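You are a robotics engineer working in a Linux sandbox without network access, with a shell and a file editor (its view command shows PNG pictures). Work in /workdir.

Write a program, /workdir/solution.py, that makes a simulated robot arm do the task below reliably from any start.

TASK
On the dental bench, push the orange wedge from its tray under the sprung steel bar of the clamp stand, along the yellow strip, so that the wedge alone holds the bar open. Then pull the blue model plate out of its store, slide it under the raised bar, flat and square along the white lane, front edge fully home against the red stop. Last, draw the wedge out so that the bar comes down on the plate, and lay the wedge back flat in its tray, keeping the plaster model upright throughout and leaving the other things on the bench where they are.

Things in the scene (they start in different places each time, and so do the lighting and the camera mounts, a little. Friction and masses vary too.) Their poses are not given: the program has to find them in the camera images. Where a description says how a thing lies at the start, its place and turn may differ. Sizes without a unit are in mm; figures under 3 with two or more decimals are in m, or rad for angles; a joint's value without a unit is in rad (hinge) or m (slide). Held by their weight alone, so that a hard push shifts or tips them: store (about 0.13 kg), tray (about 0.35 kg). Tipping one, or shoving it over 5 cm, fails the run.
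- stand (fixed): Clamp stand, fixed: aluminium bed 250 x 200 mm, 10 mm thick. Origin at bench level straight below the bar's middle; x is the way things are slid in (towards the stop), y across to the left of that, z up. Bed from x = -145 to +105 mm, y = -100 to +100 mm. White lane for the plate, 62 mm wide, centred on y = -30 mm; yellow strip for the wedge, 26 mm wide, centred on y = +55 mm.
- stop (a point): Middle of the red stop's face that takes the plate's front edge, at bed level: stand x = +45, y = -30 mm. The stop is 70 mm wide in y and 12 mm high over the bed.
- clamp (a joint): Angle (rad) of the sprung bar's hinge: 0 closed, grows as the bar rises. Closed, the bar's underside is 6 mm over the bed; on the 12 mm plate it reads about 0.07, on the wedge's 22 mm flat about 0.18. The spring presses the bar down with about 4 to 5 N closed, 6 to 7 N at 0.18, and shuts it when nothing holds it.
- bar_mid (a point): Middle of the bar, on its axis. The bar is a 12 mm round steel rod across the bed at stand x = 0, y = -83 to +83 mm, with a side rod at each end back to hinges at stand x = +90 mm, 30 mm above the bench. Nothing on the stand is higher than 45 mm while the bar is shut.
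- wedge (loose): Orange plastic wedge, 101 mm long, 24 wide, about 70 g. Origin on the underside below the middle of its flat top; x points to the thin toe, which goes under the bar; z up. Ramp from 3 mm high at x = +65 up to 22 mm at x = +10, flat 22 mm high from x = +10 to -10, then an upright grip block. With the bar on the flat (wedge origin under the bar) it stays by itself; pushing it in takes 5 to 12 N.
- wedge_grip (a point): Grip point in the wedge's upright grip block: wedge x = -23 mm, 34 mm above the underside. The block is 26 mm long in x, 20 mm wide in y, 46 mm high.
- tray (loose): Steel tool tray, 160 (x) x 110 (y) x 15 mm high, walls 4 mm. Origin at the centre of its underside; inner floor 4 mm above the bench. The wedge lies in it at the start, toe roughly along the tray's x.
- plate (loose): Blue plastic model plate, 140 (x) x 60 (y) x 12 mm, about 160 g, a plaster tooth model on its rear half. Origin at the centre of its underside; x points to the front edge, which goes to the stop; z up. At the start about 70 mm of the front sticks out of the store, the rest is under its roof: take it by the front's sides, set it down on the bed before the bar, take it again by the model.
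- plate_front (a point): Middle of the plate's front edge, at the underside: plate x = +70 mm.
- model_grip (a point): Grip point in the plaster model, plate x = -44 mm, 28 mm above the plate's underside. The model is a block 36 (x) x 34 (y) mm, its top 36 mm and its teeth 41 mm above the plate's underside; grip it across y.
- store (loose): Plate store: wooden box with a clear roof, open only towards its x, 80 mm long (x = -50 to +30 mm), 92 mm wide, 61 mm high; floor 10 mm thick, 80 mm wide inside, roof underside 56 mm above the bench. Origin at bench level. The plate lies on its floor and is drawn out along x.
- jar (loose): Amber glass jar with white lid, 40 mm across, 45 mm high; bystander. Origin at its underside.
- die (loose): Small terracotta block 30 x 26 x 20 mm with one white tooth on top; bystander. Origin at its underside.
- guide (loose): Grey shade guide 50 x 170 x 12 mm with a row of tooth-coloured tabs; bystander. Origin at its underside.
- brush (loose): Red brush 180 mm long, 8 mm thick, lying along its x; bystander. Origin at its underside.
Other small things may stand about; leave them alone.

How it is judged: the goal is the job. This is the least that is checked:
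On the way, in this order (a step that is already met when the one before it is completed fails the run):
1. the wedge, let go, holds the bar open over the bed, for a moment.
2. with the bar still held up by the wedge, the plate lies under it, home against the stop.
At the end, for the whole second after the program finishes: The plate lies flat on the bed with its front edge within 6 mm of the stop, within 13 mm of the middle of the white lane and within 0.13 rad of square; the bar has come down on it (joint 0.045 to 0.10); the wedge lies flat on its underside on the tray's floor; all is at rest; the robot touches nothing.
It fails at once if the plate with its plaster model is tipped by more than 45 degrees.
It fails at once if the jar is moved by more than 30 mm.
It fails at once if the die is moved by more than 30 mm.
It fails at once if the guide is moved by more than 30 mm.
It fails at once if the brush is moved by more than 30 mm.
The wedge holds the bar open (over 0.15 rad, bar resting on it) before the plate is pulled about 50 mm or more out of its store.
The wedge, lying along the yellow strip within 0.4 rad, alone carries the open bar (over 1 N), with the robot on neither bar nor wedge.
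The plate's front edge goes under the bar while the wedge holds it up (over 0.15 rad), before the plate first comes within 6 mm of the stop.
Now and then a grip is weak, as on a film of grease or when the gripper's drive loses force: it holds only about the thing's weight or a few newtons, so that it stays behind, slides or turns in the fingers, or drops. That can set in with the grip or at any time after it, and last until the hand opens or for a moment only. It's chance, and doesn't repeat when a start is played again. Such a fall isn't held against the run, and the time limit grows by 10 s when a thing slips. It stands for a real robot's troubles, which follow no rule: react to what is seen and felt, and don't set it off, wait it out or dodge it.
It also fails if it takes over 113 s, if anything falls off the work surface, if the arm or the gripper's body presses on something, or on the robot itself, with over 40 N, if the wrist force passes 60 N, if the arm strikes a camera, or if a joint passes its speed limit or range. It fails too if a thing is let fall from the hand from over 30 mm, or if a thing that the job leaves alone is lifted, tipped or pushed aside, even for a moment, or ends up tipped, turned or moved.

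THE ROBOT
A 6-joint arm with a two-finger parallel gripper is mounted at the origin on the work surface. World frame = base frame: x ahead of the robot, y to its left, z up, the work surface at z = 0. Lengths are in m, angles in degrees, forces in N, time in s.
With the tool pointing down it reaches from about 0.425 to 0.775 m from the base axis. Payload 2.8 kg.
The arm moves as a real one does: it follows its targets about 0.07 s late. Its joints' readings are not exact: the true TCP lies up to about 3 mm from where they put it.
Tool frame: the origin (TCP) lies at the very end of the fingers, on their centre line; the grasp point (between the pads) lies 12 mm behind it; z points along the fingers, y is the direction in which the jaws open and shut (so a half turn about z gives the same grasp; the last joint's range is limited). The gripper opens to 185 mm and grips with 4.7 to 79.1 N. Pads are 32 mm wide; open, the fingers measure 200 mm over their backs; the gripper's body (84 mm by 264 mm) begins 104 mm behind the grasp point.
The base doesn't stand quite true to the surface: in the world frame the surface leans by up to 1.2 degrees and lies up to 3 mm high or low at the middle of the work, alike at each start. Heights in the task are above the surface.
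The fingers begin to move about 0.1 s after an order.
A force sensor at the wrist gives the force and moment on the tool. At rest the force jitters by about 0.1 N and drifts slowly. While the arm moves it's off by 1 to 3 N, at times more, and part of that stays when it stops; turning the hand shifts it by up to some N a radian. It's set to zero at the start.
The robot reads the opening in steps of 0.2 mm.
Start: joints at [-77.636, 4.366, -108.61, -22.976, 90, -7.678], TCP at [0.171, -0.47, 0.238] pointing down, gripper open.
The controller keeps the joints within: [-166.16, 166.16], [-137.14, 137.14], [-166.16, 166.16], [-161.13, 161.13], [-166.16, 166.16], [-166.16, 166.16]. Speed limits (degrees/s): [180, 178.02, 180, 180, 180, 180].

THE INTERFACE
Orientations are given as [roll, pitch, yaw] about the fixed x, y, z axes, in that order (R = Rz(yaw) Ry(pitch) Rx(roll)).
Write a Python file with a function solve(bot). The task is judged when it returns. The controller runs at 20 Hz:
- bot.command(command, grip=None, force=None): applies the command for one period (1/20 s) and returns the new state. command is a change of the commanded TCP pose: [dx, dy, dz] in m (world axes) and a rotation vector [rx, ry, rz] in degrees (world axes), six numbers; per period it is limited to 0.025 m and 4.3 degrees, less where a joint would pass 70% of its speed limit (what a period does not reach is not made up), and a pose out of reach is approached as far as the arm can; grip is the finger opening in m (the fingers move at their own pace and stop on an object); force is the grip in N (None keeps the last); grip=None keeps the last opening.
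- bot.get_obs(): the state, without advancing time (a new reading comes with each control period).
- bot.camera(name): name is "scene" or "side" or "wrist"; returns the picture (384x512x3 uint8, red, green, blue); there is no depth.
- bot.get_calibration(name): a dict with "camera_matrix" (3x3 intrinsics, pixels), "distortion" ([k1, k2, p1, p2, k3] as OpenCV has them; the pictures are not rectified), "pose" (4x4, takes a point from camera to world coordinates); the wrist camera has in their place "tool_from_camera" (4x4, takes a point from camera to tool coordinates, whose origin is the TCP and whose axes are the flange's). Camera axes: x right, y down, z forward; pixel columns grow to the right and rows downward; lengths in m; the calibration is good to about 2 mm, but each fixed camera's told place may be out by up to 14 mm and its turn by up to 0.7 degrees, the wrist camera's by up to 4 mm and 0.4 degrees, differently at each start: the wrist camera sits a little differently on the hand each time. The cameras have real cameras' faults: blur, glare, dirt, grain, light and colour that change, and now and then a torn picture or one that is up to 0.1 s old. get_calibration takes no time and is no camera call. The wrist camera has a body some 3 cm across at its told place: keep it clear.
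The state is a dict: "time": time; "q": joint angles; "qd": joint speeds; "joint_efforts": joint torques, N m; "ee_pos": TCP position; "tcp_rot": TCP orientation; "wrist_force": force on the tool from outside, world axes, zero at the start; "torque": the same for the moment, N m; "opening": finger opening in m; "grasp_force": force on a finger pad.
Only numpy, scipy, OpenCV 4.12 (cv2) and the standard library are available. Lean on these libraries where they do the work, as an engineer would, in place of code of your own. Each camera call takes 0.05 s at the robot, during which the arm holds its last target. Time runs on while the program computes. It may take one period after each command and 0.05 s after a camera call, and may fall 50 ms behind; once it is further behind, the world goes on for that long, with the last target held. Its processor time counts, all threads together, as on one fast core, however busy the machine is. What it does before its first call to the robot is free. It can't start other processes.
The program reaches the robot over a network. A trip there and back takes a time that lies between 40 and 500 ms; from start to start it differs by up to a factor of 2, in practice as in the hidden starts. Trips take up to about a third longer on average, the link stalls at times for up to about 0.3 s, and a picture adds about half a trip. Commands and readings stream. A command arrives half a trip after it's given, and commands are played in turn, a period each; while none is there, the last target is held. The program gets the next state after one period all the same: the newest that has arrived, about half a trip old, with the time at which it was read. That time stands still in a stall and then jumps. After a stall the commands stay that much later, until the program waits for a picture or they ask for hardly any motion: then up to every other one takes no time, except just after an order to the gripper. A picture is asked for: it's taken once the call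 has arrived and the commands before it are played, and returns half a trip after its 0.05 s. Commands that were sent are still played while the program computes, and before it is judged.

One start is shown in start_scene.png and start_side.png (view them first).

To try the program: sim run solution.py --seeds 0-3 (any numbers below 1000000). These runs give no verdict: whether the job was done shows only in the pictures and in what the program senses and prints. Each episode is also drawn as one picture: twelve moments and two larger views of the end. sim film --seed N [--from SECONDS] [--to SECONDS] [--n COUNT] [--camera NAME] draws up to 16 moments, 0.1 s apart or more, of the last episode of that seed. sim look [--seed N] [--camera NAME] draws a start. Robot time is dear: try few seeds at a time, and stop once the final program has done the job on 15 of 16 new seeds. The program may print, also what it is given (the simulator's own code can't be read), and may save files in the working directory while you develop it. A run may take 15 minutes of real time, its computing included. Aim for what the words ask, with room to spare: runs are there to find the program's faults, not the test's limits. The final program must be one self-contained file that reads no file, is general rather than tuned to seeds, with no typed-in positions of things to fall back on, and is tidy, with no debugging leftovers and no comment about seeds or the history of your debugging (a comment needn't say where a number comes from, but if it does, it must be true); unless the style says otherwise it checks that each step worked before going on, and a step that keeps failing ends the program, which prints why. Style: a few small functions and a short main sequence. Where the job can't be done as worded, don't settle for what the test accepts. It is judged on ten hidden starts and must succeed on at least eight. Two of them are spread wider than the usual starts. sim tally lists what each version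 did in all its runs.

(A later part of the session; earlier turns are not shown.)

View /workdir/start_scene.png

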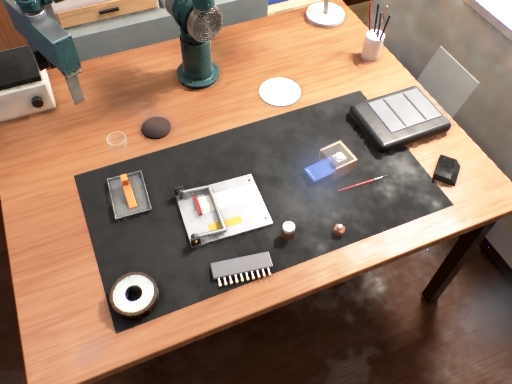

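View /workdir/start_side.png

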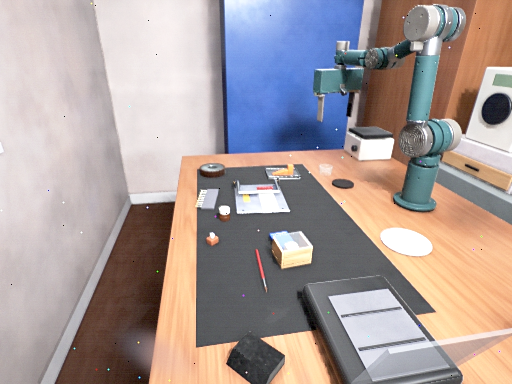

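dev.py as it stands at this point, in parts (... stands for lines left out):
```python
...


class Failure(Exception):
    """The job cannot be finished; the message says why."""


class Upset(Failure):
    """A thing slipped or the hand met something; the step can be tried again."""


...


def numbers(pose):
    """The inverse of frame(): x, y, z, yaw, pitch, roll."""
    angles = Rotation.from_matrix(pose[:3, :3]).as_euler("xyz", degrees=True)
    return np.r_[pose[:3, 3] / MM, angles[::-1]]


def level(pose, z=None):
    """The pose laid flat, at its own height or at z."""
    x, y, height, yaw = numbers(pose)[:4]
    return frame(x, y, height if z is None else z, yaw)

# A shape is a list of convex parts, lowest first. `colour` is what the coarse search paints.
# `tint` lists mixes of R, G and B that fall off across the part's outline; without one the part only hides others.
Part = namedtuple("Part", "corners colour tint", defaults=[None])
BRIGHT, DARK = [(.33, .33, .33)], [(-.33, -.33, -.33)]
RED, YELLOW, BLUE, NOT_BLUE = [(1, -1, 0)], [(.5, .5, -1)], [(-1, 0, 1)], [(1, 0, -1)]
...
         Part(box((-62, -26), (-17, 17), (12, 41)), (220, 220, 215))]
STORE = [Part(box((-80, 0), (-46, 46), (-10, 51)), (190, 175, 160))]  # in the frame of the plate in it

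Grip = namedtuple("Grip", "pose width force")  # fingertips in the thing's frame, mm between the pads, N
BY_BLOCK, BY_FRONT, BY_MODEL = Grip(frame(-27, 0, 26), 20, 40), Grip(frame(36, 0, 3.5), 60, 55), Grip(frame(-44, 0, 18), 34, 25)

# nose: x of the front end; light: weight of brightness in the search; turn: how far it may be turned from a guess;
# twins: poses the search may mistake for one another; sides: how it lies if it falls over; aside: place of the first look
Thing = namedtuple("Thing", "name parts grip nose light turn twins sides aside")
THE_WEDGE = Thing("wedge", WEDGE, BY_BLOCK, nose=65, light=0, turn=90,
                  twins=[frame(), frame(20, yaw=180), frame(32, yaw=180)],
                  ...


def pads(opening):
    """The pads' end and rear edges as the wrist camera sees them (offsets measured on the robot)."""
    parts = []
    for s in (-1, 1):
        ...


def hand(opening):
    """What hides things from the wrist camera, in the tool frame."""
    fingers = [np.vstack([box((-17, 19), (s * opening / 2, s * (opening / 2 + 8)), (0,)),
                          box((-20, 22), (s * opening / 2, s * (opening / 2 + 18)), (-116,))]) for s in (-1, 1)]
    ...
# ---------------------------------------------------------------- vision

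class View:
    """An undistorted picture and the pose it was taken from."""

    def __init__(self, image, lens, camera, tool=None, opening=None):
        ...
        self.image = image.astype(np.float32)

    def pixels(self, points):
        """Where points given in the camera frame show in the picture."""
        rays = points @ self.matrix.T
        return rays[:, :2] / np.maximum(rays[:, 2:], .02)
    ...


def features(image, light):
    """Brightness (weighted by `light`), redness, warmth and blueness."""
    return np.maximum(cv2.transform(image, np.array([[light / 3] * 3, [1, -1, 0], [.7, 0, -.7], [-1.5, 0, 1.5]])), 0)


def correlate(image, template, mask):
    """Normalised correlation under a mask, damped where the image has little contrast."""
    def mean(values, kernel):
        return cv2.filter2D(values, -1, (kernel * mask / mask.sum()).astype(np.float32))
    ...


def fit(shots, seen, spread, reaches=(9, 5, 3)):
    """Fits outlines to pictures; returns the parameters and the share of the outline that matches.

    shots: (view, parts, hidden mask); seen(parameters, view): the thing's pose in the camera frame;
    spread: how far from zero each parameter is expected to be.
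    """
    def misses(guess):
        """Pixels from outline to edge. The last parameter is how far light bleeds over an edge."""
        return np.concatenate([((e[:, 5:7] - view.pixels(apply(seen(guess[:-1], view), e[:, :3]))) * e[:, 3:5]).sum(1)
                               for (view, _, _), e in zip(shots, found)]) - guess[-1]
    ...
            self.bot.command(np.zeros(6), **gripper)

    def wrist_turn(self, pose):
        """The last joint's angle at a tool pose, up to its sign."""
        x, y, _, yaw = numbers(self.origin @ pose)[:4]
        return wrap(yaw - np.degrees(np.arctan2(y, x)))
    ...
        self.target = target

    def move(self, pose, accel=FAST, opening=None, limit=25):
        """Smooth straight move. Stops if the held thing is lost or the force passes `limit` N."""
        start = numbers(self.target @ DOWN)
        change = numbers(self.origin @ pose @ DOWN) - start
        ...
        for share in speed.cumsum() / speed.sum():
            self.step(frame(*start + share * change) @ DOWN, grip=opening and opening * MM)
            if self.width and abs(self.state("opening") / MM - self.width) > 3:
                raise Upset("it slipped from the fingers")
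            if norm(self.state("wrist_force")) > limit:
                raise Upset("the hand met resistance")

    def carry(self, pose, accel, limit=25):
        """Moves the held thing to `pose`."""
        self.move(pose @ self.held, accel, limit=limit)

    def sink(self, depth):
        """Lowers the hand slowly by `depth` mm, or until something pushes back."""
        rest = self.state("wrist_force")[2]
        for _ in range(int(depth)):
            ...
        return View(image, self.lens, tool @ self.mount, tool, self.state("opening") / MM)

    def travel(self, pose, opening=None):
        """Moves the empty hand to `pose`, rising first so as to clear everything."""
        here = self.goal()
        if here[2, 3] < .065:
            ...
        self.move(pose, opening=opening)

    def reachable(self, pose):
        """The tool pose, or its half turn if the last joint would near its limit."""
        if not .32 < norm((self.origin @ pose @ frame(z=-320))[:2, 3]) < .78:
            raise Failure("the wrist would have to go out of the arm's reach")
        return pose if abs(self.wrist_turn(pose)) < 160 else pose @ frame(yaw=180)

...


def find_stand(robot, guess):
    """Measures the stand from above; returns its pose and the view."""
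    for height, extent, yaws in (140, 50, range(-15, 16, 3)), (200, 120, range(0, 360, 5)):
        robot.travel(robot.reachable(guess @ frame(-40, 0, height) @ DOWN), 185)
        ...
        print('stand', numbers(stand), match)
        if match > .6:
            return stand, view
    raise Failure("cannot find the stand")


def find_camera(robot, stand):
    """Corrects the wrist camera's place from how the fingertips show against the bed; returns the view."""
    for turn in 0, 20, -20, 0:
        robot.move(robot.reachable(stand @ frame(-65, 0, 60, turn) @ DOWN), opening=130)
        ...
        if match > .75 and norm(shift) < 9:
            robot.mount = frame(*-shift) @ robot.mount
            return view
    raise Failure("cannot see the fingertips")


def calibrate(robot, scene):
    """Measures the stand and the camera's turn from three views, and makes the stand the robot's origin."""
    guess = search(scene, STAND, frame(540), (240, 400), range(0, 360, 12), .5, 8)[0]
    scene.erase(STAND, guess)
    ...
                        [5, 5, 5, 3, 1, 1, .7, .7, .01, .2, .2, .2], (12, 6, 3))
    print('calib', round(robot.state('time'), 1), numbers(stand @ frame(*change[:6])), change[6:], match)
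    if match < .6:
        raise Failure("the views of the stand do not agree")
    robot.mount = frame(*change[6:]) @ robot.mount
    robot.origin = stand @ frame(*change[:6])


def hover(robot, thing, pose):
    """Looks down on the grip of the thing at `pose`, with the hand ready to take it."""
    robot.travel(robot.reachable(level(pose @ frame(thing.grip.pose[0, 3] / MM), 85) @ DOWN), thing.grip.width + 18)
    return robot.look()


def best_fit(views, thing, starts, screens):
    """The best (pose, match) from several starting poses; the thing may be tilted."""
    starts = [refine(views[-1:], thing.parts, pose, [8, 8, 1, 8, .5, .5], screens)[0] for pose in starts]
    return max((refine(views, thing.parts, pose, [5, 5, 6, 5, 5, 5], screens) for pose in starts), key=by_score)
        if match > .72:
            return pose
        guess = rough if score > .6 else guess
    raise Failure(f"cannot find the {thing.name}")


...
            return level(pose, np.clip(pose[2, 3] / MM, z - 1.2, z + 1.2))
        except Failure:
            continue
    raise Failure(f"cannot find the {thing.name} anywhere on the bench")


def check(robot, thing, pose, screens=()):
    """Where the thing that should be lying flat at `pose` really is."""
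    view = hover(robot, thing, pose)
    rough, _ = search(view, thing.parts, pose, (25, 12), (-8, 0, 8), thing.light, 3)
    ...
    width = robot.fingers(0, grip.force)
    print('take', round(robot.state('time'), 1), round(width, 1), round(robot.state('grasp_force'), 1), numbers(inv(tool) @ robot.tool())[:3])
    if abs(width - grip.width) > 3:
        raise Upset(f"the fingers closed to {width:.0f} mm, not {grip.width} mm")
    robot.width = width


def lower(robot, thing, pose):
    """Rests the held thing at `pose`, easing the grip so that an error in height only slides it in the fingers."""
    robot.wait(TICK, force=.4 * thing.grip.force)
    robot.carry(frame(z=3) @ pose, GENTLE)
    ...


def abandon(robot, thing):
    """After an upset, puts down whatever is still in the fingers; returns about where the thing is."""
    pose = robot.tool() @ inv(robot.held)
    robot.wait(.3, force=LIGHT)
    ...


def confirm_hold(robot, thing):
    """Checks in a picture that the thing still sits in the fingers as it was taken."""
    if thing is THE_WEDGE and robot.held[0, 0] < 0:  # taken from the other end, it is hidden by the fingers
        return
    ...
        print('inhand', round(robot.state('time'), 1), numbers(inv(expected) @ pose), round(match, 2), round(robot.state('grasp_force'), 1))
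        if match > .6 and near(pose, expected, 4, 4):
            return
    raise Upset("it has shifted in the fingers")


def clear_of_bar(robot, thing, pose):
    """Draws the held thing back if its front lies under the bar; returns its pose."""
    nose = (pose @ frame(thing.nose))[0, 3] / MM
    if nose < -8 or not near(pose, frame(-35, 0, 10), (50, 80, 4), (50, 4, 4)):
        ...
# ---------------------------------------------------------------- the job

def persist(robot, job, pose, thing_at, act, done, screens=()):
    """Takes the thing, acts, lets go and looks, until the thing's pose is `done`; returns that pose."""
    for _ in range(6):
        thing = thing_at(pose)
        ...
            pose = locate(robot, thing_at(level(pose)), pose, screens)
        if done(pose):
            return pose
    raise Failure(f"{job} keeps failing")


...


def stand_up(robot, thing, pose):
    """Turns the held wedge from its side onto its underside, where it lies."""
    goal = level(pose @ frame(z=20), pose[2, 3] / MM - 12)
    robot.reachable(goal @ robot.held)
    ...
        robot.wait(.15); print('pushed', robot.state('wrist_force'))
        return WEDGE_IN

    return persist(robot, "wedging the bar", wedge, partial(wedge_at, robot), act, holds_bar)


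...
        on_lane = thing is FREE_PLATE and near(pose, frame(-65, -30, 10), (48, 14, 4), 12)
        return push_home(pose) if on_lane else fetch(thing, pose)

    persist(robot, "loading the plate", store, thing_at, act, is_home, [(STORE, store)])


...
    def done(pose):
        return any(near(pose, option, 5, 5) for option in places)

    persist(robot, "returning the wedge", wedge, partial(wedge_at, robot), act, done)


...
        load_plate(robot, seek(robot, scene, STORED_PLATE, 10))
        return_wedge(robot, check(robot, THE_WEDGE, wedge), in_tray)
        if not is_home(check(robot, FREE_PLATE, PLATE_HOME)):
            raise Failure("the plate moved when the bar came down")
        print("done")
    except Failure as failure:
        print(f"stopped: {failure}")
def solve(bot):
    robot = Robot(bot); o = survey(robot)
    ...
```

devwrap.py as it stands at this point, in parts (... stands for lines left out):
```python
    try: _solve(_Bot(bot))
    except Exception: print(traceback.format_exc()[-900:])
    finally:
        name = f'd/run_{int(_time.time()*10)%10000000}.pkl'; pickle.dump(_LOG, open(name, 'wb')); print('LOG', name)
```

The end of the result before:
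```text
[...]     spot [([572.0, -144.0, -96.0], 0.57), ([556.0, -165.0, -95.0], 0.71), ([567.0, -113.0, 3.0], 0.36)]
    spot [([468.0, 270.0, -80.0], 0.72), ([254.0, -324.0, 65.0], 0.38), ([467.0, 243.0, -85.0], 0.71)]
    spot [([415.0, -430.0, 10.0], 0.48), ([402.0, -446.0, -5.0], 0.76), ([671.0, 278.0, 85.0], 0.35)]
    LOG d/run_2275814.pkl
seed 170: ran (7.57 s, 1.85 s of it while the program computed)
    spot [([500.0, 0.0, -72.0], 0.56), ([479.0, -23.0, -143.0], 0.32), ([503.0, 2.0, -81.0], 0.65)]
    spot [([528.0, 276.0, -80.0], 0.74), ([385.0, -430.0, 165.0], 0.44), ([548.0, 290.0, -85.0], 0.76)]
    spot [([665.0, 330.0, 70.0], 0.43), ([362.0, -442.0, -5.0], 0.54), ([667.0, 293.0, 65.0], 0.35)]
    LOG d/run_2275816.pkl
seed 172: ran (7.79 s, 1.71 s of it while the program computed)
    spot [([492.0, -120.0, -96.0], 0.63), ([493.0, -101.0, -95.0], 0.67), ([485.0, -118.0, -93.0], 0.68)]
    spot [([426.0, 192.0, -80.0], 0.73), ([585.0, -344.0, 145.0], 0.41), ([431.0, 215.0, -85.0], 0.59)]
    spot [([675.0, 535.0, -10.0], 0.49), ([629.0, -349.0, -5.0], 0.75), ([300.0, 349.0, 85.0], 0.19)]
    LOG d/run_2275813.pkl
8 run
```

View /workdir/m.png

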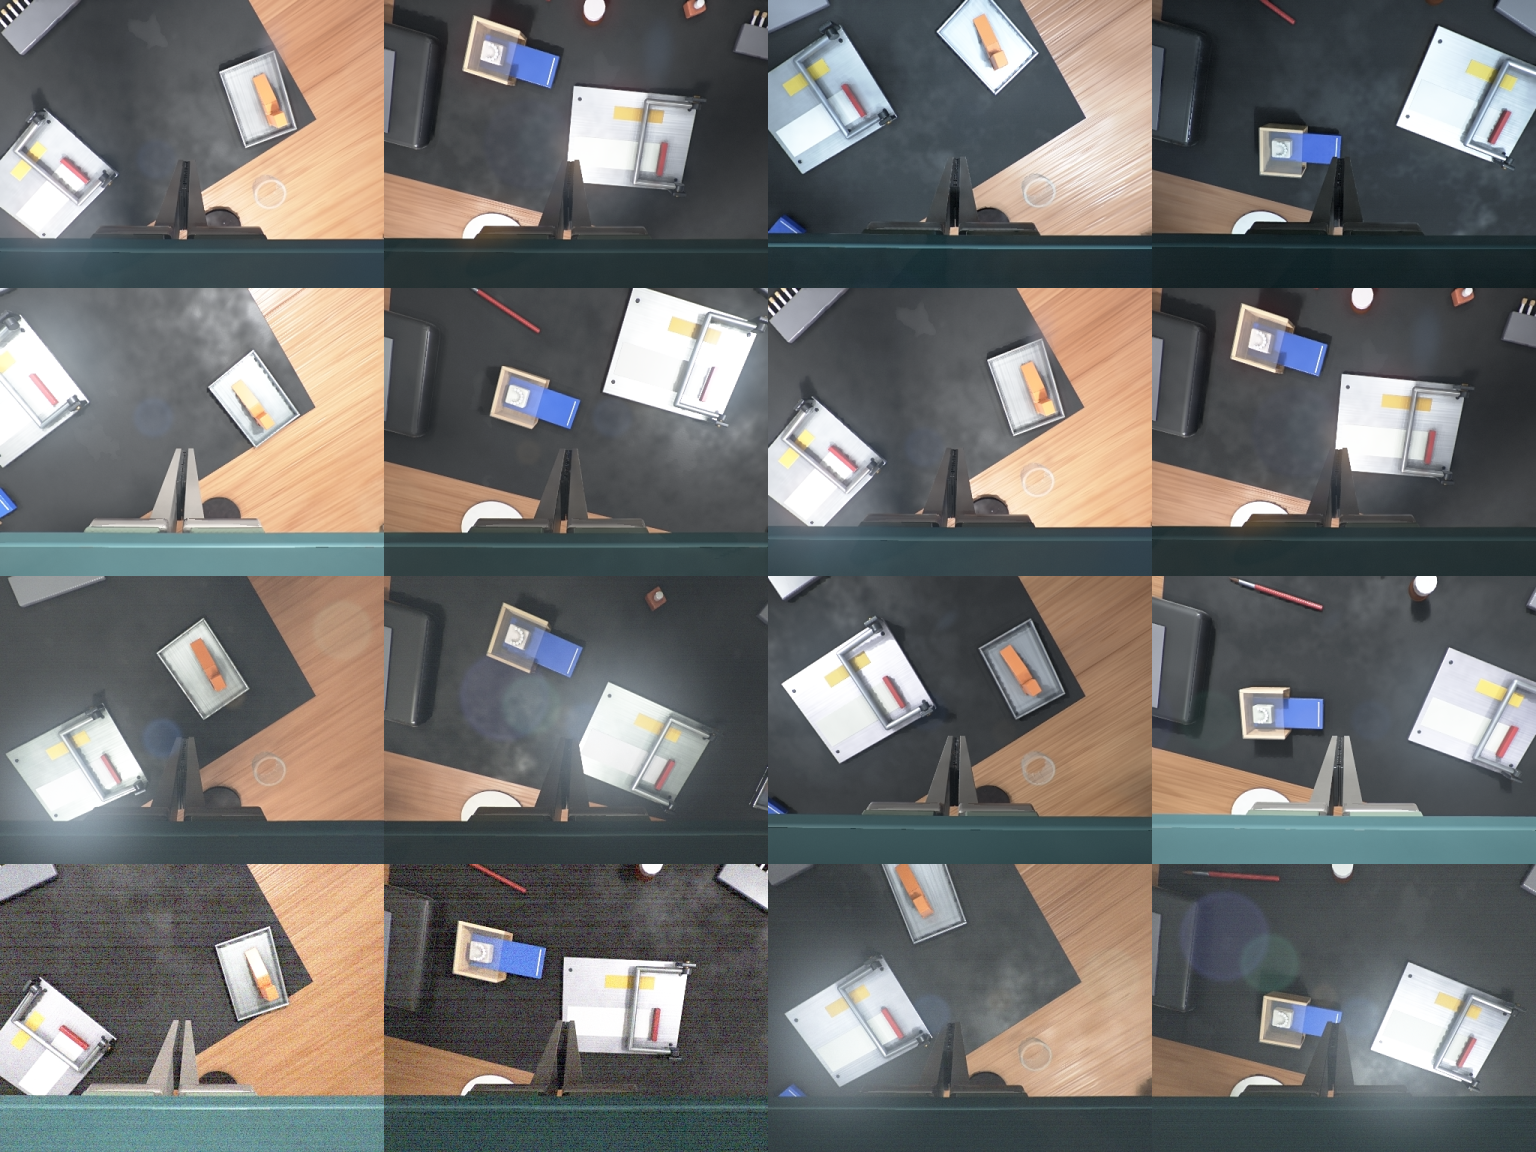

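```bash
cd /workdir; cat > solution.py <<'E'
"""Wedge the clamp's bar open, slide the model plate home under it, and put the wedge back in its tray.

Things are found roughly by template matching and then exactly by fitting their outlines to wrist pictures.
Contact is stiff and the link is slow, so things are set down and pushed home in a light grip that limits the force.
Poses are 4x4 matrices in metres, in the stand's frame once that is measured; plain numbers are mm and degrees.
"""
from collections import namedtuple
from functools import partial
from itertools import product
from operator import itemgetter

import cv2
import numpy as np
from numpy.linalg import inv, norm
from scipy.ndimage import map_coordinates
from scipy.optimize import least_squares
from scipy.spatial.transform import Rotation

cv2.setNumThreads(1)
MM = 1e-3
by_score = itemgetter(1)


class Failure(Exception):
    """The job cannot be finished; the message says why."""


class Upset(Failure):
    """A thing slipped or the hand met something; the step can be tried again."""


# ---------------------------------------------------------------- geometry

def frame(x=0, y=0, z=0, yaw=0, pitch=0, roll=0):
    pose = np.eye(4)
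    pose[:3, :3] = Rotation.from_euler("xyz", [roll, pitch, yaw], degrees=True).as_matrix()
    pose[:3, 3] = np.array([x, y, z]) * MM
    return pose


def numbers(pose):
    """The inverse of frame(): x, y, z, yaw, pitch, roll."""
    angles = Rotation.from_matrix(pose[:3, :3]).as_euler("xyz", degrees=True)
    return np.r_[pose[:3, 3] / MM, angles[::-1]]


def apply(pose, points):
    return points @ pose[:3, :3].T + pose[:3, 3]


def level(pose, z=None):
    """The pose laid flat, at its own height or at z."""
    x, y, height, yaw = numbers(pose)[:4]
    return frame(x, y, height if z is None else z, yaw)


def near(pose, other, mm, degrees):
    gap = abs(numbers(inv(other) @ pose))
    return np.all(gap[:3] < mm) and np.all(gap[3:] < degrees)


def wrap(angle):
    return (angle + 180) % 360 - 180


def box(xs, ys, zs):
    return np.array(list(product(xs, ys, zs))) * MM


# ---------------------------------------------------------------- models

# A shape is a list of convex parts, lowest first. `colour` is what the template search paints.
# `tint` lists mixes of R, G and B that fall off across the part's outline; a part without one only hides others.
Part = namedtuple("Part", "corners colour tint", defaults=[None])
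BRIGHT, DARK = [(.33, .33, .33)], [(-.33, -.33, -.33)]
RED, YELLOW, BLUE, NOT_BLUE = [(1, -1, 0)], [(.5, .5, -1)], [(-1, 0, 1)], [(1, 0, -1)]
ORANGE = RED + YELLOW  # red tells the wedge from the strip, but overexposure turns it yellow
MAT, STEEL, PLASTIC = (70, 70, 70), (150, 150, 150), (245, 155, 85)

BAR = [Part(box((-7, 7), (-90, 90), (16, 44)), STEEL)]  # open or shut
MARKINGS = [Part(box((-60, 40), (42, 68), (10,)), (240, 210, 90), YELLOW),
            Part(box((45, 55), (-65, 5), (10, 22)), (220, 70, 70), RED)]
STAND = [Part(box((-145, 105), (-100, 100), (10,)), (230, 230, 230), BRIGHT),
         *MARKINGS,
         Part(box((-6, 6), (-89, 89), (16, 28)), STEEL),
         *[Part(box((0, 90), (77 * s, 89 * s), (16, 36)), STEEL) for s in (-1, 1)],
         *[Part(box((76, 105), (78 * s, 106 * s), (10, 45)), MAT) for s in (-1, 1)]]
SOLE = Part(box((-36, -10), (-12, 12), (0, 3)), PLASTIC, ORANGE)
RAMP = Part(np.vstack([box((-10, 10), (-12, 12), (0, 22)), box((65,), (-12, 12), (0, 3))]), PLASTIC, ORANGE)
BLOCK = Part(box((-36, -10), (-10, 10), (0, 46)), PLASTIC, ORANGE)
SLAB = Part(box((-70, 70), (-30, 30), (0, 12)), (110, 140, 210), BLUE)
WHITE_LINE = Part(box((60.5, 63.5), (-25, 25), (12,)), (200, 205, 215), NOT_BLUE)
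MODEL = Part(box((-62, -26), (-17, 17), (12, 41)), (220, 220, 215))
STORE = Part(box((-80, 0), (-46, 46), (-10, 51)), (190, 175, 160))  # in the frame of the plate in it

Grip = namedtuple("Grip", "pose width force")  # fingertips in the thing's frame, mm between the pads, N
BY_BLOCK = Grip(frame(-27, 0, 26), 20, 40)
BY_FRONT = Grip(frame(36, 0, 3.5), 60, 55)
BY_MODEL = Grip(frame(-44, 0, 18), 34, 25)

# nose: x of the front end; light: weight of brightness in the search; turn: how far it may be turned from a guess;
# twins: poses that the search may mistake for one another; sides: how it may lie after falling over;
# aside: how the tool is shifted for the first of two looks
Thing = namedtuple("Thing", "name parts grip nose light turn twins sides aside")
WEDGE = Thing("wedge", [SOLE, RAMP, BLOCK], BY_BLOCK, nose=65, light=0, turn=90,
              twins=[frame(), frame(20, yaw=180), frame(32, yaw=180)],
              sides=[frame(z=12, roll=90), frame(z=12, roll=-90)], aside=frame(0, -60))
PLATE = Thing("plate", [SLAB, WHITE_LINE, MODEL], BY_MODEL, nose=70, light=0, turn=60,
              twins=[frame(x) for x in range(-30, 31, 10)], sides=[], aside=frame(-70))
STORED_PLATE = PLATE._replace(parts=[SLAB, WHITE_LINE, STORE, MODEL], grip=BY_FRONT, light=1.2, turn=180)


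def pads(opening):
    """The pads' end and rear edges as the wrist camera sees them (offsets measured on the robot)."""
    parts = []
    for s in -1, 1:
        face, back = s * opening / 2, s * (opening / 2 + 8)
        parts += [Part(box((-14, 18), (face,), (-2.6, -33)), MAT, DARK),
                  Part(box((16, 28), (face + 2 * s, back), (-8, -43)), MAT),
                  Part(box((-18, 28), (face, back), (-28, -43)), MAT)]
    return parts


def hand(opening):
    """What hides things from the wrist camera, in the tool frame."""
    fingers = [np.vstack([box((-17, 19), (s * opening / 2, s * (opening / 2 + 8)), (0,)),
                          box((-20, 22), (s * opening / 2, s * (opening / 2 + 18)), (-116,))]) for s in (-1, 1)]
    return [Part(corners, MAT) for corners in [*fingers, box((-42, 44), (-132, 132), (-152, -160))]]


# ---------------------------------------------------------------- vision

class View:
    """An undistorted picture and the pose it was taken from."""

    def __init__(self, image, lens, camera, tool=None, opening=None):
        self.matrix, self.camera, self.tool, self.opening = lens["camera_matrix"], camera, tool, opening
        self.image = cv2.undistort(cv2.medianBlur(image, 3), self.matrix, lens["distortion"]).astype(np.float32)

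    def pixels(self, points):
        """Where points given in the camera frame show in the picture."""
        rays = points @ self.matrix.T
        return rays[:, :2] / np.maximum(rays[:, 2:], .02)

    def cover(self, parts, pose, grow=0):
        """Mask of the pixels that the parts cover at `pose`."""
        mask = np.zeros(self.image.shape[:2], np.uint8)
        for part in parts:
            fill(mask, self.pixels(apply(inv(self.camera) @ pose, part.corners)), 1)
        return cv2.dilate(mask, np.ones((2 * grow + 1,) * 2, np.uint8))

    def erase(self, parts, pose):
        self.image[self.cover(parts, pose, 3) > 0] = MAT

    def erase_markings(self):
        """Greys out the stand's strip and stop, which pass for the wedge, except where the wedge's hue shows."""
        red, green, blue = cv2.split(cv2.blur(self.image, (3, 3)))
        hue = (green - blue) / np.maximum(red - blue, 1)
        orange = (hue > .17) & (hue < np.where(red > 252, .7, .53))
        marking = (self.cover(MARKINGS, frame(), 4) > 0) & (red > blue) & ~orange
        self.image[marking] = red[marking, None]


def fill(image, points, value):
    cv2.fillConvexPoly(image, cv2.convexHull(np.round(points * 16).astype(np.int32)), value, shift=4)


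def features(image, light):
    """Brightness (weighted by `light`), redness, warmth and blueness."""
    return np.maximum(cv2.transform(image, np.array([[light / 3] * 3, [1, -1, 0], [.7, 0, -.7], [-1.5, 0, 1.5]])), 0)


def correlate(image, template, mask):
    """Normalised correlation under a mask, damped where the image has little contrast."""
    def mean(values, kernel):
        return cv2.filter2D(values, -1, (kernel * mask / mask.sum()).astype(np.float32))

    template = template - template[mask > 0].mean(0)
    common = sum(mean(image[..., c], template[..., c]) for c in range(image.shape[2]))
    variance = mean((image ** 2).sum(2), 1) - (mean(image, 1) ** 2).sum(2)
    return common / np.sqrt((np.maximum(variance, 0) + 100) * (template[mask > 0] ** 2).sum(1).mean())


def search(view, parts, plane, extent, yaws, light, cell):
    """Rough (pose, score) of a shape on `plane` within +-extent (x, y) of its origin, on a grid of `cell` mm."""
    rim = int(16 / cell)
    size = int(max(norm(part.corners, axis=1).max() for part in parts) / MM / cell) + rim + 1
    half = (np.array(extent) / cell).astype(int) + size
    grid = np.array([[1, 0, -half[0]], [0, 1, -half[1]], [0, 0, 1 / (cell * MM)]])
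    warp = view.matrix @ (inv(view.camera) @ plane)[:3, [0, 1, 3]] @ grid
    top = features(cv2.warpPerspective(cv2.GaussianBlur(view.image, (3, 3), 0), warp, tuple(2 * half + 1),
                                       flags=cv2.INTER_LINEAR | cv2.WARP_INVERSE_MAP, borderValue=MAT), light)
    eye = (inv(plane) @ view.camera)[:3, 3]
    found = []
    for yaw in yaws:
        template = np.full((2 * size + 1, 2 * size + 1, 4), (*MAT, 0), np.float32)
        for part in parts:
            corners = apply(frame(yaw=yaw), part.corners)
            shadow = eye + (corners - eye) * eye[2] / (eye[2] - corners[:, 2:])
            fill(template, shadow[:, :2] / (cell * MM) + size, (*part.colour, 1))
        mask = cv2.dilate(template[..., 3], cv2.getStructuringElement(cv2.MORPH_ELLIPSE, (2 * rim + 1,) * 2))
        scores = correlate(top, features(template[..., :3], light), mask)
        _, score, _, peak = cv2.minMaxLoc(scores[size:-size, size:-size])
        found.append((plane @ frame(*(np.array(peak) + size - half) * cell, yaw=yaw), score))
    return max(found, key=by_score)


def outline(view, parts, seen, hidden):
    """Yields (tint, model points, outward normals) along the visible outline of each part."""
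    pose = view.camera @ seen
    hidden = hidden | view.cover([part for part in parts if not part.tint], pose, 2)
    for part in [part for part in parts if part.tint]:
        corners = view.pixels(apply(seen, part.corners))
        ring = cv2.convexHull(corners.astype(np.float32), returnPoints=False).ravel()
        points, normals = [], []
        for a, b in zip(ring, np.roll(ring, -1)):
            side = corners[b] - corners[a]
            steps = np.arange(2, min(norm(side), 600) - 1, 3)[:, None] / max(norm(side), 1)
            points.append(part.corners[a] + steps * (part.corners[b] - part.corners[a]))
            normals.append(np.tile([side[1], -side[0]], (len(steps), 1)) / max(norm(side), 1))
        points, normals = np.vstack(points), np.vstack(normals)
        spots = view.pixels(apply(seen, points))
        rest = view.cover([other for other in parts if other.tint == part.tint and other is not part], pose)
        free = ((map_coordinates(hidden, (spots + 3 * normals).T[::-1], order=0, cval=1) == 0)
                & (map_coordinates(rest, (spots + .5 * normals).T[::-1], order=0) == 0))
        if free.any():
            yield part.tint, points[free], normals[free]


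def edges(view, parts, seen, hidden, reach):
    """Looks `reach` pixels to either side of the outline; rows of (model point, normal, edge pixel, clear or not)."""
    offsets = np.arange(-reach - 1, reach + 1.1, .5)
    inner = offsets[2:-2]
    found = [np.empty((0, 8))]
    for tint, points, normals in outline(view, parts, seen, hidden):
        spots = view.pixels(apply(seen, points))
        lines = (spots[:, None] + offsets[:, None] * normals[:, None]).astype(np.float32)
        colours = cv2.remap(view.image, lines, None, cv2.INTER_LINEAR, borderMode=cv2.BORDER_REPLICATE)
        for mix in tint:
            profile = np.maximum.accumulate((colours @ mix)[:, ::-1], 1)[:, ::-1]  # fills in marks inside the outline
            drop = profile[:, :-4] - profile[:, 4:]
            if np.percentile(drop.max(1), 30) > 15:
                break
        weight = (abs(inner - inner[drop.argmax(1), None]) <= 1.5) * drop ** 2 + 1e-9
        shift = (weight * inner).sum(1) / weight.sum(1)
        clear = drop.max(1) > max(6, .25 * np.percentile(drop.max(1), 75))
        found.append(np.c_[points, normals, spots + shift[:, None] * normals, clear])
    return np.vstack(found)


def fit(shots, seen, spread, reaches=(9, 5, 3)):
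    """Fits outlines to pictures; returns the parameters and the share of the outline that matches.

    shots: (view, parts, mask of hidden pixels); seen(parameters, view): the shape's pose in the camera frame;
    spread: how far from zero each parameter is expected to be.
    """
    def misses(guess):
        """Pixels from outline to edge. The last parameter is how far light bleeds over an edge."""
        gaps = [(rows[:, 5:7] - view.pixels(apply(seen(guess[:-1], view), rows[:, :3]))) * rows[:, 3:5]
                for (view, _, _), rows in zip(shots, found)]
        return np.vstack(gaps).sum(1) - guess[-1]

    spread = np.r_[spread, .15]
    guess = np.zeros(len(spread))
    for reach in reaches:
        found = [edges(view, parts, seen(guess[:-1], view), hidden, reach) for view, parts, hidden in shots]
        clear, soft = np.vstack(found)[:, 7], reach / 4
        if clear.sum() < 15:
            return guess[:-1], 0
        guess = least_squares(lambda g: np.r_[.5 * clear * soft * np.arctan(misses(g) / soft), g / spread], guess,
                              method="lm", x_scale=spread, ftol=1e-3, max_nfev=8 * len(guess)).x
    return guess[:-1], np.mean(clear * (abs(misses(guess)) < 1.5))


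def refine(views, parts, pose, spread, screens=()):
    """Exact (pose, match) of a shape that is near `pose`. screens: (parts, pose) of what may hide it."""
    shots = [(view, parts, sum(view.cover(*screen, 2) for screen in [(hand(view.opening), view.tool), *screens]))
             for view in views]
    change, match = fit(shots, lambda p, view: inv(view.camera) @ pose @ frame(*p), spread)
    return pose @ frame(*change), match


# ---------------------------------------------------------------- robot

TICK = .05
DOWN = frame(roll=180)
FAST, STEADY, GENTLE = 1.6, .9, .45  # peak accelerations, m/s^2
LIGHT = 5                            # N: a grip in which a thing slides before contact forces grow


class Robot:
    """Moves the tool and takes pictures; poses are in the frame `origin`."""

    def __init__(self, bot):
        self.bot, self.origin = bot, frame()
        self.lens = bot.get_calibration("wrist")
        self.mount = self.lens["tool_from_camera"]
        self.held = frame()  # the tool's pose on the thing last taken
        self.width = None    # of the thing in the fingers
        self.wait(.2)
        self.target = self.tool()  # in the world frame

    def state(self, name):
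        return self.bot.get_obs()[name]

    def opening(self):
        return self.state("opening") / MM

    def tool(self):
        return inv(self.origin) @ frame(*self.state("ee_pos") / MM, *self.state("tcp_rot")[::-1])

    def goal(self):
        return inv(self.origin) @ self.target

    def wrist_turn(self, pose):
        """The last joint's angle at a tool pose, up to its sign."""
        x, y, _, yaw = numbers(self.origin @ pose)[:4]
        return wrap(yaw - np.degrees(np.arctan2(y, x)))

    def reachable(self, pose):
        """The tool pose, or its half turn if the last joint would near its limit."""
        if not .3 < norm((self.origin @ pose @ frame(z=-320))[:2, 3]) < .79:
            raise Failure("the wrist would have to go out of the arm's reach")
        return pose if abs(self.wrist_turn(pose)) < 160 else pose @ frame(yaw=180)

    def wait(self, seconds, **gripper):
        for _ in range(round(seconds / TICK)):
            self.bot.command(np.zeros(6), **gripper)

    def step(self, target, **gripper):
        turn = Rotation.from_matrix(target[:3, :3] @ self.target[:3, :3].T).as_rotvec(degrees=True)
        self.bot.command(np.r_[target[:3, 3] - self.target[:3, 3], turn], **gripper)
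        self.target = target

    def move(self, pose, accel=FAST, opening=None, limit=25):
        """Smooth straight move. Stops if the held thing is lost or the force passes `limit` N."""
        start = numbers(self.target @ DOWN)
        change = numbers(self.origin @ pose @ DOWN) - start
        twist = self.wrist_turn(pose) - self.wrist_turn(self.goal())
        change[3] = twist + wrap(change[3] - twist)
        way, turn = norm(change[:3]) * MM, abs(change[3]) + 1.5 * norm(change[4:])
        sweep = 2 * max(way, turn / 250) / accel
        cruise = max(np.sqrt(sweep), way / .42, turn / 80, abs(twist) / 95, .1)
        speed = np.convolve(np.ones(int(np.ceil(cruise / TICK))), np.hanning(round(sweep / cruise / TICK) + 3)[1:-1])
        limit = max(limit, norm(self.state("wrist_force")) + 8)
        for share in speed.cumsum() / speed.sum():
            self.step(frame(*start + share * change) @ DOWN, grip=opening and opening * MM)
            if self.width and abs(self.opening() - self.width) > 3:
                raise Upset("it slipped from the fingers")
            if norm(self.state("wrist_force")) > limit:
                raise Upset("the hand met resistance")

    def travel(self, pose, opening):
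        """Moves the empty hand to `pose`, rising first so as to clear everything."""
        height = numbers(self.goal())[2]
        if height < 65:
            self.move(frame(z=75 - height) @ self.goal())
        self.move(pose, opening=opening)

    def carry(self, pose, accel, limit=25):
        """Moves the held thing to `pose`."""
        self.move(pose @ self.held, accel, limit=limit)

    def sink(self, depth):
        """Lowers the hand slowly by `depth` mm, or until something pushes back."""
        rest = self.state("wrist_force")[2]
        for _ in range(int(depth)):
            if self.state("wrist_force")[2] < rest + 4:
                self.step(frame(z=-1) @ self.target)

    def fingers(self, opening, force=None):
        """Orders an opening, waits for the fingers to stop and returns where they did."""
        self.wait(.35, grip=opening * MM, force=force)
        readings = []
        for _ in range(30):
            readings.append((self.state("time"), self.opening()))
            recent = [gap for time, gap in readings if time > readings[-1][0] - .12]
            there = abs(recent[-1] - opening) < 2 or self.state("grasp_force") > 1
            if there and len(recent) < len(readings) and np.ptp(recent) < .5:
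                break
            self.wait(TICK)
        return self.opening()

    def look(self):
        self.wait(.3)
        image, tool = self.bot.camera("wrist"), self.tool()
        if not near(tool, self.goal(), 3, .7):  # the controller cut a command short
            self.target = self.origin @ tool
        return View(image, self.lens, tool @ self.mount, tool, self.opening())


# ---------------------------------------------------------------- finding things

def survey(robot):
    """Rough world poses of stand, plate and wedge, each from the overview that shows it best."""
    lens = robot.bot.get_calibration("scene")
    overviews = [(View(robot.bot.camera("scene"), lens, lens["pose"]), frame(540), (240, 540))]
    for bearing in -35, 15:
        robot.move(frame(yaw=bearing) @ frame(560, 0, 280) @ DOWN, opening=1)
        view = robot.look()
        view.erase(hand(view.opening), view.tool)
        overviews.append((view, frame(yaw=bearing) @ frame(560), (180, 280)))
    poses = []
    for parts, z, yaws, light, cell in [(STAND, 0, range(0, 360, 12), .5, 8),
                                        (STORED_PLATE.parts, 10, range(0, 360, 20), STORED_PLATE.light, 6),
                                        (WEDGE.parts, 4, range(-90, 90, 20), WEDGE.light, 5)]:
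        poses.append(max((search(view, parts, middle @ frame(z=z), extent, yaws, light, cell)
                          for view, middle, extent in overviews), key=by_score)[0])
        for view, _, _ in overviews:
            view.erase(parts, poses[-1])
    return poses


def find_stand(robot, guess):
    """Measures the stand from above; returns its pose and the view."""
    for height, extent, yaws in (140, 50, range(-15, 16, 3)), (200, 120, range(0, 360, 5)):
        robot.travel(robot.reachable(guess @ frame(-40, 0, height) @ DOWN), 185)
        view = robot.look()
        rough, _ = search(view, STAND, guess, (extent, extent), yaws, .5, 4)
        stand, match = refine([view], STAND, rough, [5, 5, 4, 3, .7, .7])
        if match > .6:
            return stand, view
    raise Failure("cannot find the stand")


def find_camera(robot, stand):
    """Corrects the wrist camera's place from how the fingertips show against the bed; returns the view."""
    for y, height, turn, opening in (0, 60, 0, 130), (0, 50, 25, 110), (30, 60, -25, 90), (-30, 60, 0, 90):
        robot.move(robot.reachable(stand @ frame(-65, y, height, turn) @ DOWN), opening=opening)
        view = robot.look()
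        shots = [(view, pads(view.opening), view.cover([], frame()))]
        shift, match = fit(shots, lambda p, _: inv(robot.mount) @ frame(*p), [4, 4, 4])
        if match > .75 and norm(shift) < 10:
            robot.mount = frame(*-shift) @ robot.mount
            return view
    raise Failure("cannot see the fingertips")


def calibrate(robot, guess):
    """Measures the stand and the camera's turn from three views, and makes the stand the robot's origin."""
    stand, first = find_stand(robot, guess)
    views = [first, find_camera(robot, stand)]
    robot.move(robot.reachable(stand @ frame(-10, -30, 130, 80) @ DOWN), opening=185)
    views.append(robot.look())
    shots = [(view, STAND, view.cover(hand(view.opening), view.tool, 8)) for view in views]
    change, match = fit(shots, lambda p, view: inv(view.tool @ frame(*p[6:]) @ robot.mount) @ stand @ frame(*p[:6]),
                        [5, 5, 5, 3, 1, 1, .7, .7, .01, .2, .2, .2], (12, 6, 3))
    if match < .6:
        raise Failure("the views of the stand do not agree")
    robot.mount = frame(*change[6:]) @ robot.mount
    robot.origin = stand @ frame(*change[:6])


def hover(robot, thing, pose):
    """Looks down on the grip of the thing at `pose`, with the hand ready to take it."""
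    robot.travel(robot.reachable(level(pose @ thing.grip.pose, 85) @ DOWN), thing.grip.width + 18)
    return robot.look()


def best_fit(views, thing, starts, screens):
    """The best (pose, match) from several starting poses; the thing may be tilted."""
    starts = [refine(views[-1:], thing.parts, pose, [8, 8, 1, 8, .5, .5], screens)[0] for pose in starts]
    return max((refine(views, thing.parts, pose, [5, 5, 6, 5, 5, 5], screens) for pose in starts), key=by_score)


def locate(robot, thing, guess, screens=()):
    """Searches round `guess` and measures the thing from two sides, however it lies."""
    screens = [(BAR, frame()), *screens]
    for turn, height, extent in (0, 140, 110), (0, 230, 220), (50, 140, 110):
        robot.travel(robot.reachable(level(guess, height) @ frame(yaw=turn) @ DOWN) @ thing.aside, 185)
        wide = robot.look()
        wide.erase_markings()
        yaws = range(-thing.turn, thing.turn, 10)
        rough, score = search(wide, thing.parts, level(guess, 6), (extent, extent), yaws, thing.light, 4)
        views = [wide, hover(robot, thing, rough)]
        pose, match = best_fit(views, thing, [rough @ twin for twin in thing.twins], screens)
        flat, flat_match = refine(views, thing.parts, level(pose), [5, 5, 4, 5, .3, .3], screens)
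        fits = [(pose, match), (level(flat), flat_match + .05)]  # lying flat is the likeliest
        for side in thing.sides if match < .85 else []:
            fallen = [part._replace(corners=apply(side, part.corners)) for part in thing.parts]
            start, _ = search(wide, fallen, rough, (50, 50), range(0, 360, 10), thing.light, 4)
            fits.append(best_fit(views, thing, [start @ side], screens))
        pose, match = max(fits, key=by_score)
        if match > .72:
            return pose
        guess = rough if score > .6 else guess
    raise Failure(f"cannot find the {thing.name}")


def locate_flat(robot, thing, world_guess, z):
    """Measures a thing that is known to lie flat at about height z."""
    pose = locate(robot, thing, inv(robot.origin) @ world_guess)
    return level(pose, np.clip(numbers(pose)[2], z - 1.2, z + 1.2))


def check(robot, thing, pose, screens=()):
    """Where the thing that should be lying flat at `pose` really is."""
    view = hover(robot, thing, pose)
    rough, _ = search(view, thing.parts, pose, (25, 12), (-8, 0, 8), thing.light, 3)
    found, match = refine([view], thing.parts, rough, [5, 5, .3, 5, .2, .2], [(BAR, frame()), *screens])
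    return level(found) if match > .75 else locate(robot, thing, pose, screens)


# ---------------------------------------------------------------- handling

CARRY, CARRY_HIGH = 53, 67  # underside of a carried thing: clear of hinges and jar; clear of store and wedge too
WEDGE_READY, WEDGE_IN = frame(-85, 55, 10), frame(-2, 55, 10)
PLATE_READY, PLATE_HOME = frame(-85, -30, 10), frame(-25, -30, 10)


def take(robot, thing, pose):
    grip = thing.grip
    tool = robot.reachable(pose @ grip.pose @ DOWN)
    robot.held = inv(pose) @ tool
    robot.travel(frame(z=80 - numbers(tool)[2]) @ tool, grip.width + 18)
    robot.move(tool, STEADY)
    width = robot.fingers(0, grip.force)
    if abs(width - grip.width) > 3:
        raise Upset(f"the fingers closed to {width:.0f} mm, not {grip.width} mm")
    robot.width = width


def release(robot, thing):
    robot.width = None
    robot.fingers(max(robot.opening(), thing.grip.width) + 16)


def transfer(robot, pose, goal, height=CARRY):
    robot.carry(level(pose, height), STEADY)
    robot.carry(level(goal, height), STEADY)


def lower(robot, thing, pose):
    """Rests the held thing at `pose`, easing the grip so that an error in height only slides it in the fingers."""
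    robot.wait(TICK, force=.4 * thing.grip.force)
    robot.carry(frame(z=3) @ pose, GENTLE)
    robot.wait(.15, force=LIGHT)
    robot.carry(frame(z=-1) @ pose, GENTLE / 4)


def confirm_hold(robot, thing):
    """Checks in a picture that the thing still sits in the fingers as it was taken."""
    if thing is WEDGE and robot.held[0, 0] < 0:  # taken with the hand turned round, it is hidden by the fingers
        return
    for _ in range(2):
        view = robot.look()
        expected = view.tool @ inv(robot.held)
        pose, match = refine([view], thing.parts, expected, [4, 1, 1, 1, 3, .5], [(BAR, frame())])
        if match > .6 and near(pose, expected, 4, 4):
            return
    raise Upset("it has shifted in the fingers")


def clear_of_bar(robot, thing, pose):
    """Draws the held thing back if its front lies under the bar; returns its pose."""
    nose = numbers(pose @ frame(thing.nose))[0]
    if nose < -8 or not near(pose, frame(-35, 0, 10), (45, 80, 4), (50, 4, 4)):
        return pose
    robot.carry(frame(z=1.5) @ pose, GENTLE)
    pose = pose @ frame(-nose - 20, 0, 1.5)
    robot.carry(pose, GENTLE / 3, limit=35)
    confirm_hold(robot, thing)
    return pose


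def abandon(robot, thing):
    """After an upset, puts down whatever is still in the fingers; returns about where the thing is."""
    pose = robot.tool() @ inv(robot.held)
    robot.wait(.3, force=LIGHT)
    if robot.width and robot.opening() > 10:
        robot.sink(numbers(pose)[2] - 10)
    release(robot, thing)
    return pose


def persist(robot, job, pose, thing_at, act, done, screens=()):
    """Takes the thing, acts, lets go and looks, until the thing's pose is `done`; returns that pose."""
    for _ in range(6):
        thing = thing_at(pose)
        try:
            take(robot, thing, pose)
            pose = act(thing, pose)
            release(robot, thing)
            pose = check(robot, thing_at(pose), pose, screens)
        except Upset as upset:
            print(f"{job}, at {robot.state('time'):.0f} s: {upset}")
            pose = level(abandon(robot, thing))
            pose = locate(robot, thing_at(pose), pose, screens)
        if done(pose):
            return pose
    raise Failure(f"{job} keeps failing")


# ---------------------------------------------------------------- the job

def wedge_at(robot, pose):
    """The wedge with a grip to suit how it lies: on its side, by the block's ends with the hand leaning over."""
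    roll = numbers(pose)[5]
    if abs(roll) < 45:
        return WEDGE
    up = np.sign(roll)
    grips = [frame(-23, 3 * up, 37.3, roll=-45 * up) @ frame(yaw=yaw) for yaw in (-90, 90)]
    return WEDGE._replace(grip=Grip(min(grips, key=lambda grip: abs(robot.wrist_turn(pose @ grip @ DOWN))), 26, 50))


def stand_up(robot, thing, pose):
    """Turns the held wedge from its side onto its underside, where it lies."""
    goal = level(pose @ frame(z=20), numbers(pose)[2] - 12)
    robot.reachable(goal @ robot.held)
    robot.carry(frame(z=25) @ pose, STEADY)
    robot.carry(frame(z=20) @ goal, STEADY)
    lower(robot, thing, goal)
    return goal


def prop_bar(robot, wedge):
    """Pushes the wedge along the strip until the bar rests on its flat; returns its pose."""
    def act(thing, pose):
        if thing is not WEDGE:
            return stand_up(robot, thing, pose)
        if near(pose, frame(-45, 55, 10), (55, 8, 4), 10):
            robot.carry(frame(numbers(pose)[0], 55, 12), GENTLE)
        else:
            transfer(robot, clear_of_bar(robot, thing, pose), WEDGE_READY)
            confirm_hold(robot, thing)
            robot.wait(TICK, force=LIGHT)
            robot.carry(frame(z=2) @ WEDGE_READY, GENTLE)
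            robot.wait(.15, force=thing.grip.force)
        robot.carry(frame(z=2) @ WEDGE_IN, GENTLE / 3, limit=35)
        robot.wait(.15)
        return WEDGE_IN

    return persist(robot, "wedging the bar", wedge, partial(wedge_at, robot), act,
                   lambda pose: near(pose, WEDGE_IN, 4.5, 6))


def plate_height(start, store):
    """How high to carry the plate to the lane: above store and wedge only if its straight way would graze them."""
    def footprint(corners, pose):
        return cv2.convexHull((apply(pose, corners)[:, :2] / MM).astype(np.float32))

    swept = box((-76, 76), (-38, 38), (0,))
    way = [footprint(swept, frame(*step)) for step in np.linspace(numbers(level(start)), numbers(PLATE_READY), 20)]
    obstacles = [footprint(STORE.corners, store), footprint(BLOCK.corners, WEDGE_IN)]
    return CARRY_HIGH if any(cv2.intersectConvexConvex(a, b)[0] > 0 for a, b in product(way, obstacles)) else CARRY


def fetch_plate(robot, thing, pose, store):
    """Draws the held plate out of whatever it lies under and rests it on the lane before the bar."""
    if near(pose, store, (80, 40, 30), 45):
        pose = level(pose, numbers(store)[2] + 2.5)
        robot.carry(pose, GENTLE)
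        pose = pose @ frame(83 - numbers(inv(store) @ pose)[0])
        robot.carry(pose, GENTLE / 2)
        confirm_hold(robot, thing)
    else:
        pose = clear_of_bar(robot, thing, pose)
    transfer(robot, pose, PLATE_READY, plate_height(pose, store))
    lower(robot, thing, PLATE_READY)
    return PLATE_READY


def push_home(robot, pose):
    """Slides the held plate along the lane; the fingers go on a little, slipping, once it is against the stop."""
    short = frame(-4, 0, 2) @ PLATE_HOME
    robot.carry(frame(min(numbers(pose)[0] - numbers(short)[0], 0)) @ short, GENTLE)
    robot.carry(short, GENTLE / 2)
    robot.wait(.15, force=LIGHT)
    robot.carry(frame(5) @ PLATE_HOME, GENTLE / 12)
    robot.wait(.2)
    return PLATE_HOME


def is_home(plate):
    return near(plate, PLATE_HOME, (2, 5, 4), 3)


def load_plate(robot, store):
    """Brings the plate, which lies in the store at the pose `store`, home against the stop."""
    def thing_at(pose):
        return PLATE._replace(grip=BY_FRONT) if near(pose, store, (69, 40, 30), 45) else PLATE

    def act(thing, pose):
        on_lane = thing is PLATE and near(pose, frame(-65, -30, 10), (48, 14, 4), 12)
        return push_home(robot, pose) if on_lane else fetch_plate(robot, thing, pose, store)

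    persist(robot, "loading the plate", store, thing_at, act, is_home, [([STORE], store)])


def return_wedge(robot, wedge, place):
    """Lays the wedge on the patch of the tray's floor that it came from, whichever way round suits the wrist."""
    places = [place, place @ frame(29, yaw=180)]

    def act(thing, pose):
        if thing is not WEDGE:
            return stand_up(robot, thing, pose)
        goal = min(places, key=lambda option: abs(robot.wrist_turn(option @ robot.held)))
        transfer(robot, clear_of_bar(robot, thing, pose), goal)
        lower(robot, thing, goal)
        return goal

    persist(robot, "returning the wedge", wedge, partial(wedge_at, robot), act,
            lambda pose: any(near(pose, option, 5, 5) for option in places))


def solve(bot):
    robot = Robot(bot)
    try:
        stand, plate, wedge = survey(robot)
        calibrate(robot, stand)
        in_tray = locate_flat(robot, WEDGE, wedge, 4)
        under_bar = prop_bar(robot, in_tray)
        load_plate(robot, locate_flat(robot, STORED_PLATE, plate, 10))
        return_wedge(robot, check(robot, WEDGE, under_bar), in_tray)
        if not is_home(check(robot, PLATE, PLATE_HOME)):
            raise Failure("the plate moved when the bar came down")
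        print("done: the plate is clamped and the wedge is back in its tray")
    except Failure as failure:
        print(f"stopped: {failure}")
E
cat >> devwrap.py <<'E'
def _loud(name):
    f = globals()[name]
    def g(robot, *a, **k):
        r = f(robot, *a, **k)
        print(name, getattr(a[0], 'name', ''), round(robot.state('time'), 1), numbers(r if r is not None else robot.origin), round(_LOG['fits'][-1][3][1], 2), len(_LOG['views'])); return r
    globals()[name] = g
for _n in ('calibrate', 'locate', 'check'): _loud(_n)
E
sed -i "s/int(_time.time()\*10)%10000000/_time.time_ns()%10**11/" devwrap.py
cat solution.py devwrap.py > dev.py; awk 'length>120' solution.py; sim run dev.py --seeds 110,145,146,170,172 | tee out.txt
```

```text
seed 110: ran (70.89 s, 3.68 s of it while the program computed)
  peaks (forces smoothed over 0.04 s; joint_speed as a share of its limit): {'wrist_N': 10.21, 'joint_speed': 0.56}
  printed:
    calibrate  12.3 [674.75 -51.55  -0.39 -90.19  -0.17  -0.64] 1.0 6
    locate wedge 16.1 [ 371.36 -299.34    4.36   92.78    0.      0.  ] 0.93 8
    check wedge 26.7 [-1.88 54.94 10.    0.27  0.    0.  ] 0.88 10
    locate plate 30.7 [-255.08 -151.48   12.16   -3.93    0.      0.  ] 1.0 12
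    check plate 40.8 [-84.71 -28.66  10.05   0.17   0.     0.  ] 0.96 14
    check plate 47.7 [-25.73 -28.53  10.03   0.06   0.     0.  ] 0.99 15
    check wedge 49.0 [-0.75 54.9  10.01  0.25  0.    0.  ] 0.98 16
    returning the wedge, at 54 s: it has shifted in the fingers
    locate wedge 58.7 [-84.68  54.82  15.49   1.42   0.     0.  ] 0.46 20
    check wedge 66.7 [ 372.82 -299.52    4.36   93.09    0.      0.  ] 0.93 21
    check plate 69.4 [-25.12 -28.18  10.04   0.07   0.     0.  ] 1.0 22
    done: the plate is clamped and the wedge is back in its tray
    LOG d/run_52206892744.pkl
seed 145: ran (65.47 s, 2.3 s of it while the program computed)
  peaks (forces smoothed over 0.04 s; joint_speed as a share of its limit): {'wrist_N': 10.09, 'joint_speed': 0.55}
  printed:
    calibrate  12.6 [458.2  -45.87   2.54 -98.75   0.32  -0.53] 1.0 6
    locate wedge 16.2 [327.19  59.04   5.69  92.61   0.     0.  ] 0.97 8
    check wedge 26.9 [-0.69 55.18 10.02  0.3   0.    0.  ] 0.93 10
    locate plate 31.1 [-286.83  104.42    7.8     0.63    0.      0.  ] 0.96 12
    check plate 41.8 [-85.71 -28.96  10.01  -0.22   0.     0.  ] 1.0 14
    check plate 49.0 [-25.23 -28.65  10.04  -0.     0.     0.  ] 1.0 15
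    check wedge 50.4 [-0.25 55.3  10.03  0.14  0.    0.  ] 0.91 16
    check wedge 61.5 [328.3   58.73   5.21  92.45   0.     0.  ] 0.98 18
    check plate 64.0 [-24.99 -28.62  10.03  -0.07   0.     0.  ] 1.0 19
    done: the plate is clamped and the wedge is back in its tray
    LOG d/run_47792170522.pkl
seed 146: ran (65.83 s, 2.33 s of it while the program computed)
  peaks (forces smoothed over 0.04 s; joint_speed as a share of its limit): {'wrist_N': 15.16, 'joint_speed': 0.54}
  printed:
    calibrate  12.4 [ 565.18 -165.1     1.42  -95.33   -0.01   -0.43] 0.99 6
    locate wedge 15.9 [ 286.21 -126.62    4.37   94.32    0.      0.  ] 0.99 8
    check wedge 26.7 [-6.32 56.28  9.99  0.2   0.    0.  ] 0.92 10
    locate plate 31.4 [-395.74 -133.4     9.81   18.56    0.      0.  ] 0.96 12
    check plate 42.3 [-85.27 -28.29   9.97  -0.14   0.     0.  ] 1.0 14
    check plate 49.4 [-24.82 -29.55   9.99   0.06   0.     0.  ] 1.0 15
    check wedge 50.8 [-5.61 55.84  9.98  0.69  0.    0.  ] 0.9 16
    check wedge 61.8 [ 286.04 -127.44    4.38   93.77    0.      0.  ] 0.95 18
    check plate 64.4 [-24.55 -29.46   9.97   0.02   0.     0.  ] 1.0 19
    done: the plate is clamped and the wedge is back in its tray
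    LOG d/run_50169464222.pkl
seed 170: ran (25.8 s, 3.81 s of it while the program computed)
  peaks (forces smoothed over 0.04 s; joint_speed as a share of its limit): {'wrist_N': 4.22, 'joint_speed': 0.52}
  printed:
    calibrate  12.0 [509.71   5.74   1.71 -77.23  -0.06  -0.46] 1.0 6
    stopped: cannot find the wedge
    LOG d/run_18128589406.pkl
seed 172: ran (64.38 s, 3.03 s of it while the program computed)
  peaks (forces smoothed over 0.04 s; joint_speed as a share of its limit): {'wrist_N': 10.55, 'joint_speed': 0.53}
  printed:
    calibrate  12.9 [ 493.08 -111.94    1.26  -95.82    0.07   -0.7 ] 1.0 6
    locate wedge 16.3 [221.49 153.15   5.58  89.46   0.     0.  ] 0.89 8
    check wedge 26.5 [-0.61 55.55 10.01  0.53  0.    0.  ] 0.91 10
    locate plate 30.8 [-295.89  -82.77   11.11   10.12    0.      0.  ] 0.98 12
    check plate 41.0 [-84.5  -28.5    9.99  -0.09   0.     0.  ] 1.0 14
    check plate 48.3 [-24.5  -28.68  10.01  -0.05   0.     0.  ] 1.0 15
    check wedge 49.7 [-0.08 55.2  10.01  0.87  0.    0.  ] 0.89 16
    check wedge 60.5 [221.73 152.28   5.2   89.63   0.     0.  ] 1.0 18
    check plate 63.0 [-25.27 -28.86  10.     0.02   0.     0.  ] 1.0 19
    done: the plate is clamped and the wedge is back in its tray
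    LOG d/run_69377962350.pkl
seed 110 drawn, picture: /workdir/pics/film_34_110.png
seed 145 drawn, picture: /workdir/pics/film_34_145.png
seed 146 drawn, picture: /workdir/pics/film_34_146.png
seed 170 drawn, picture: /workdir/pics/film_34_170.png
seed 172 drawn, picture: /workdir/pics/film_34_172.png
5 run
```

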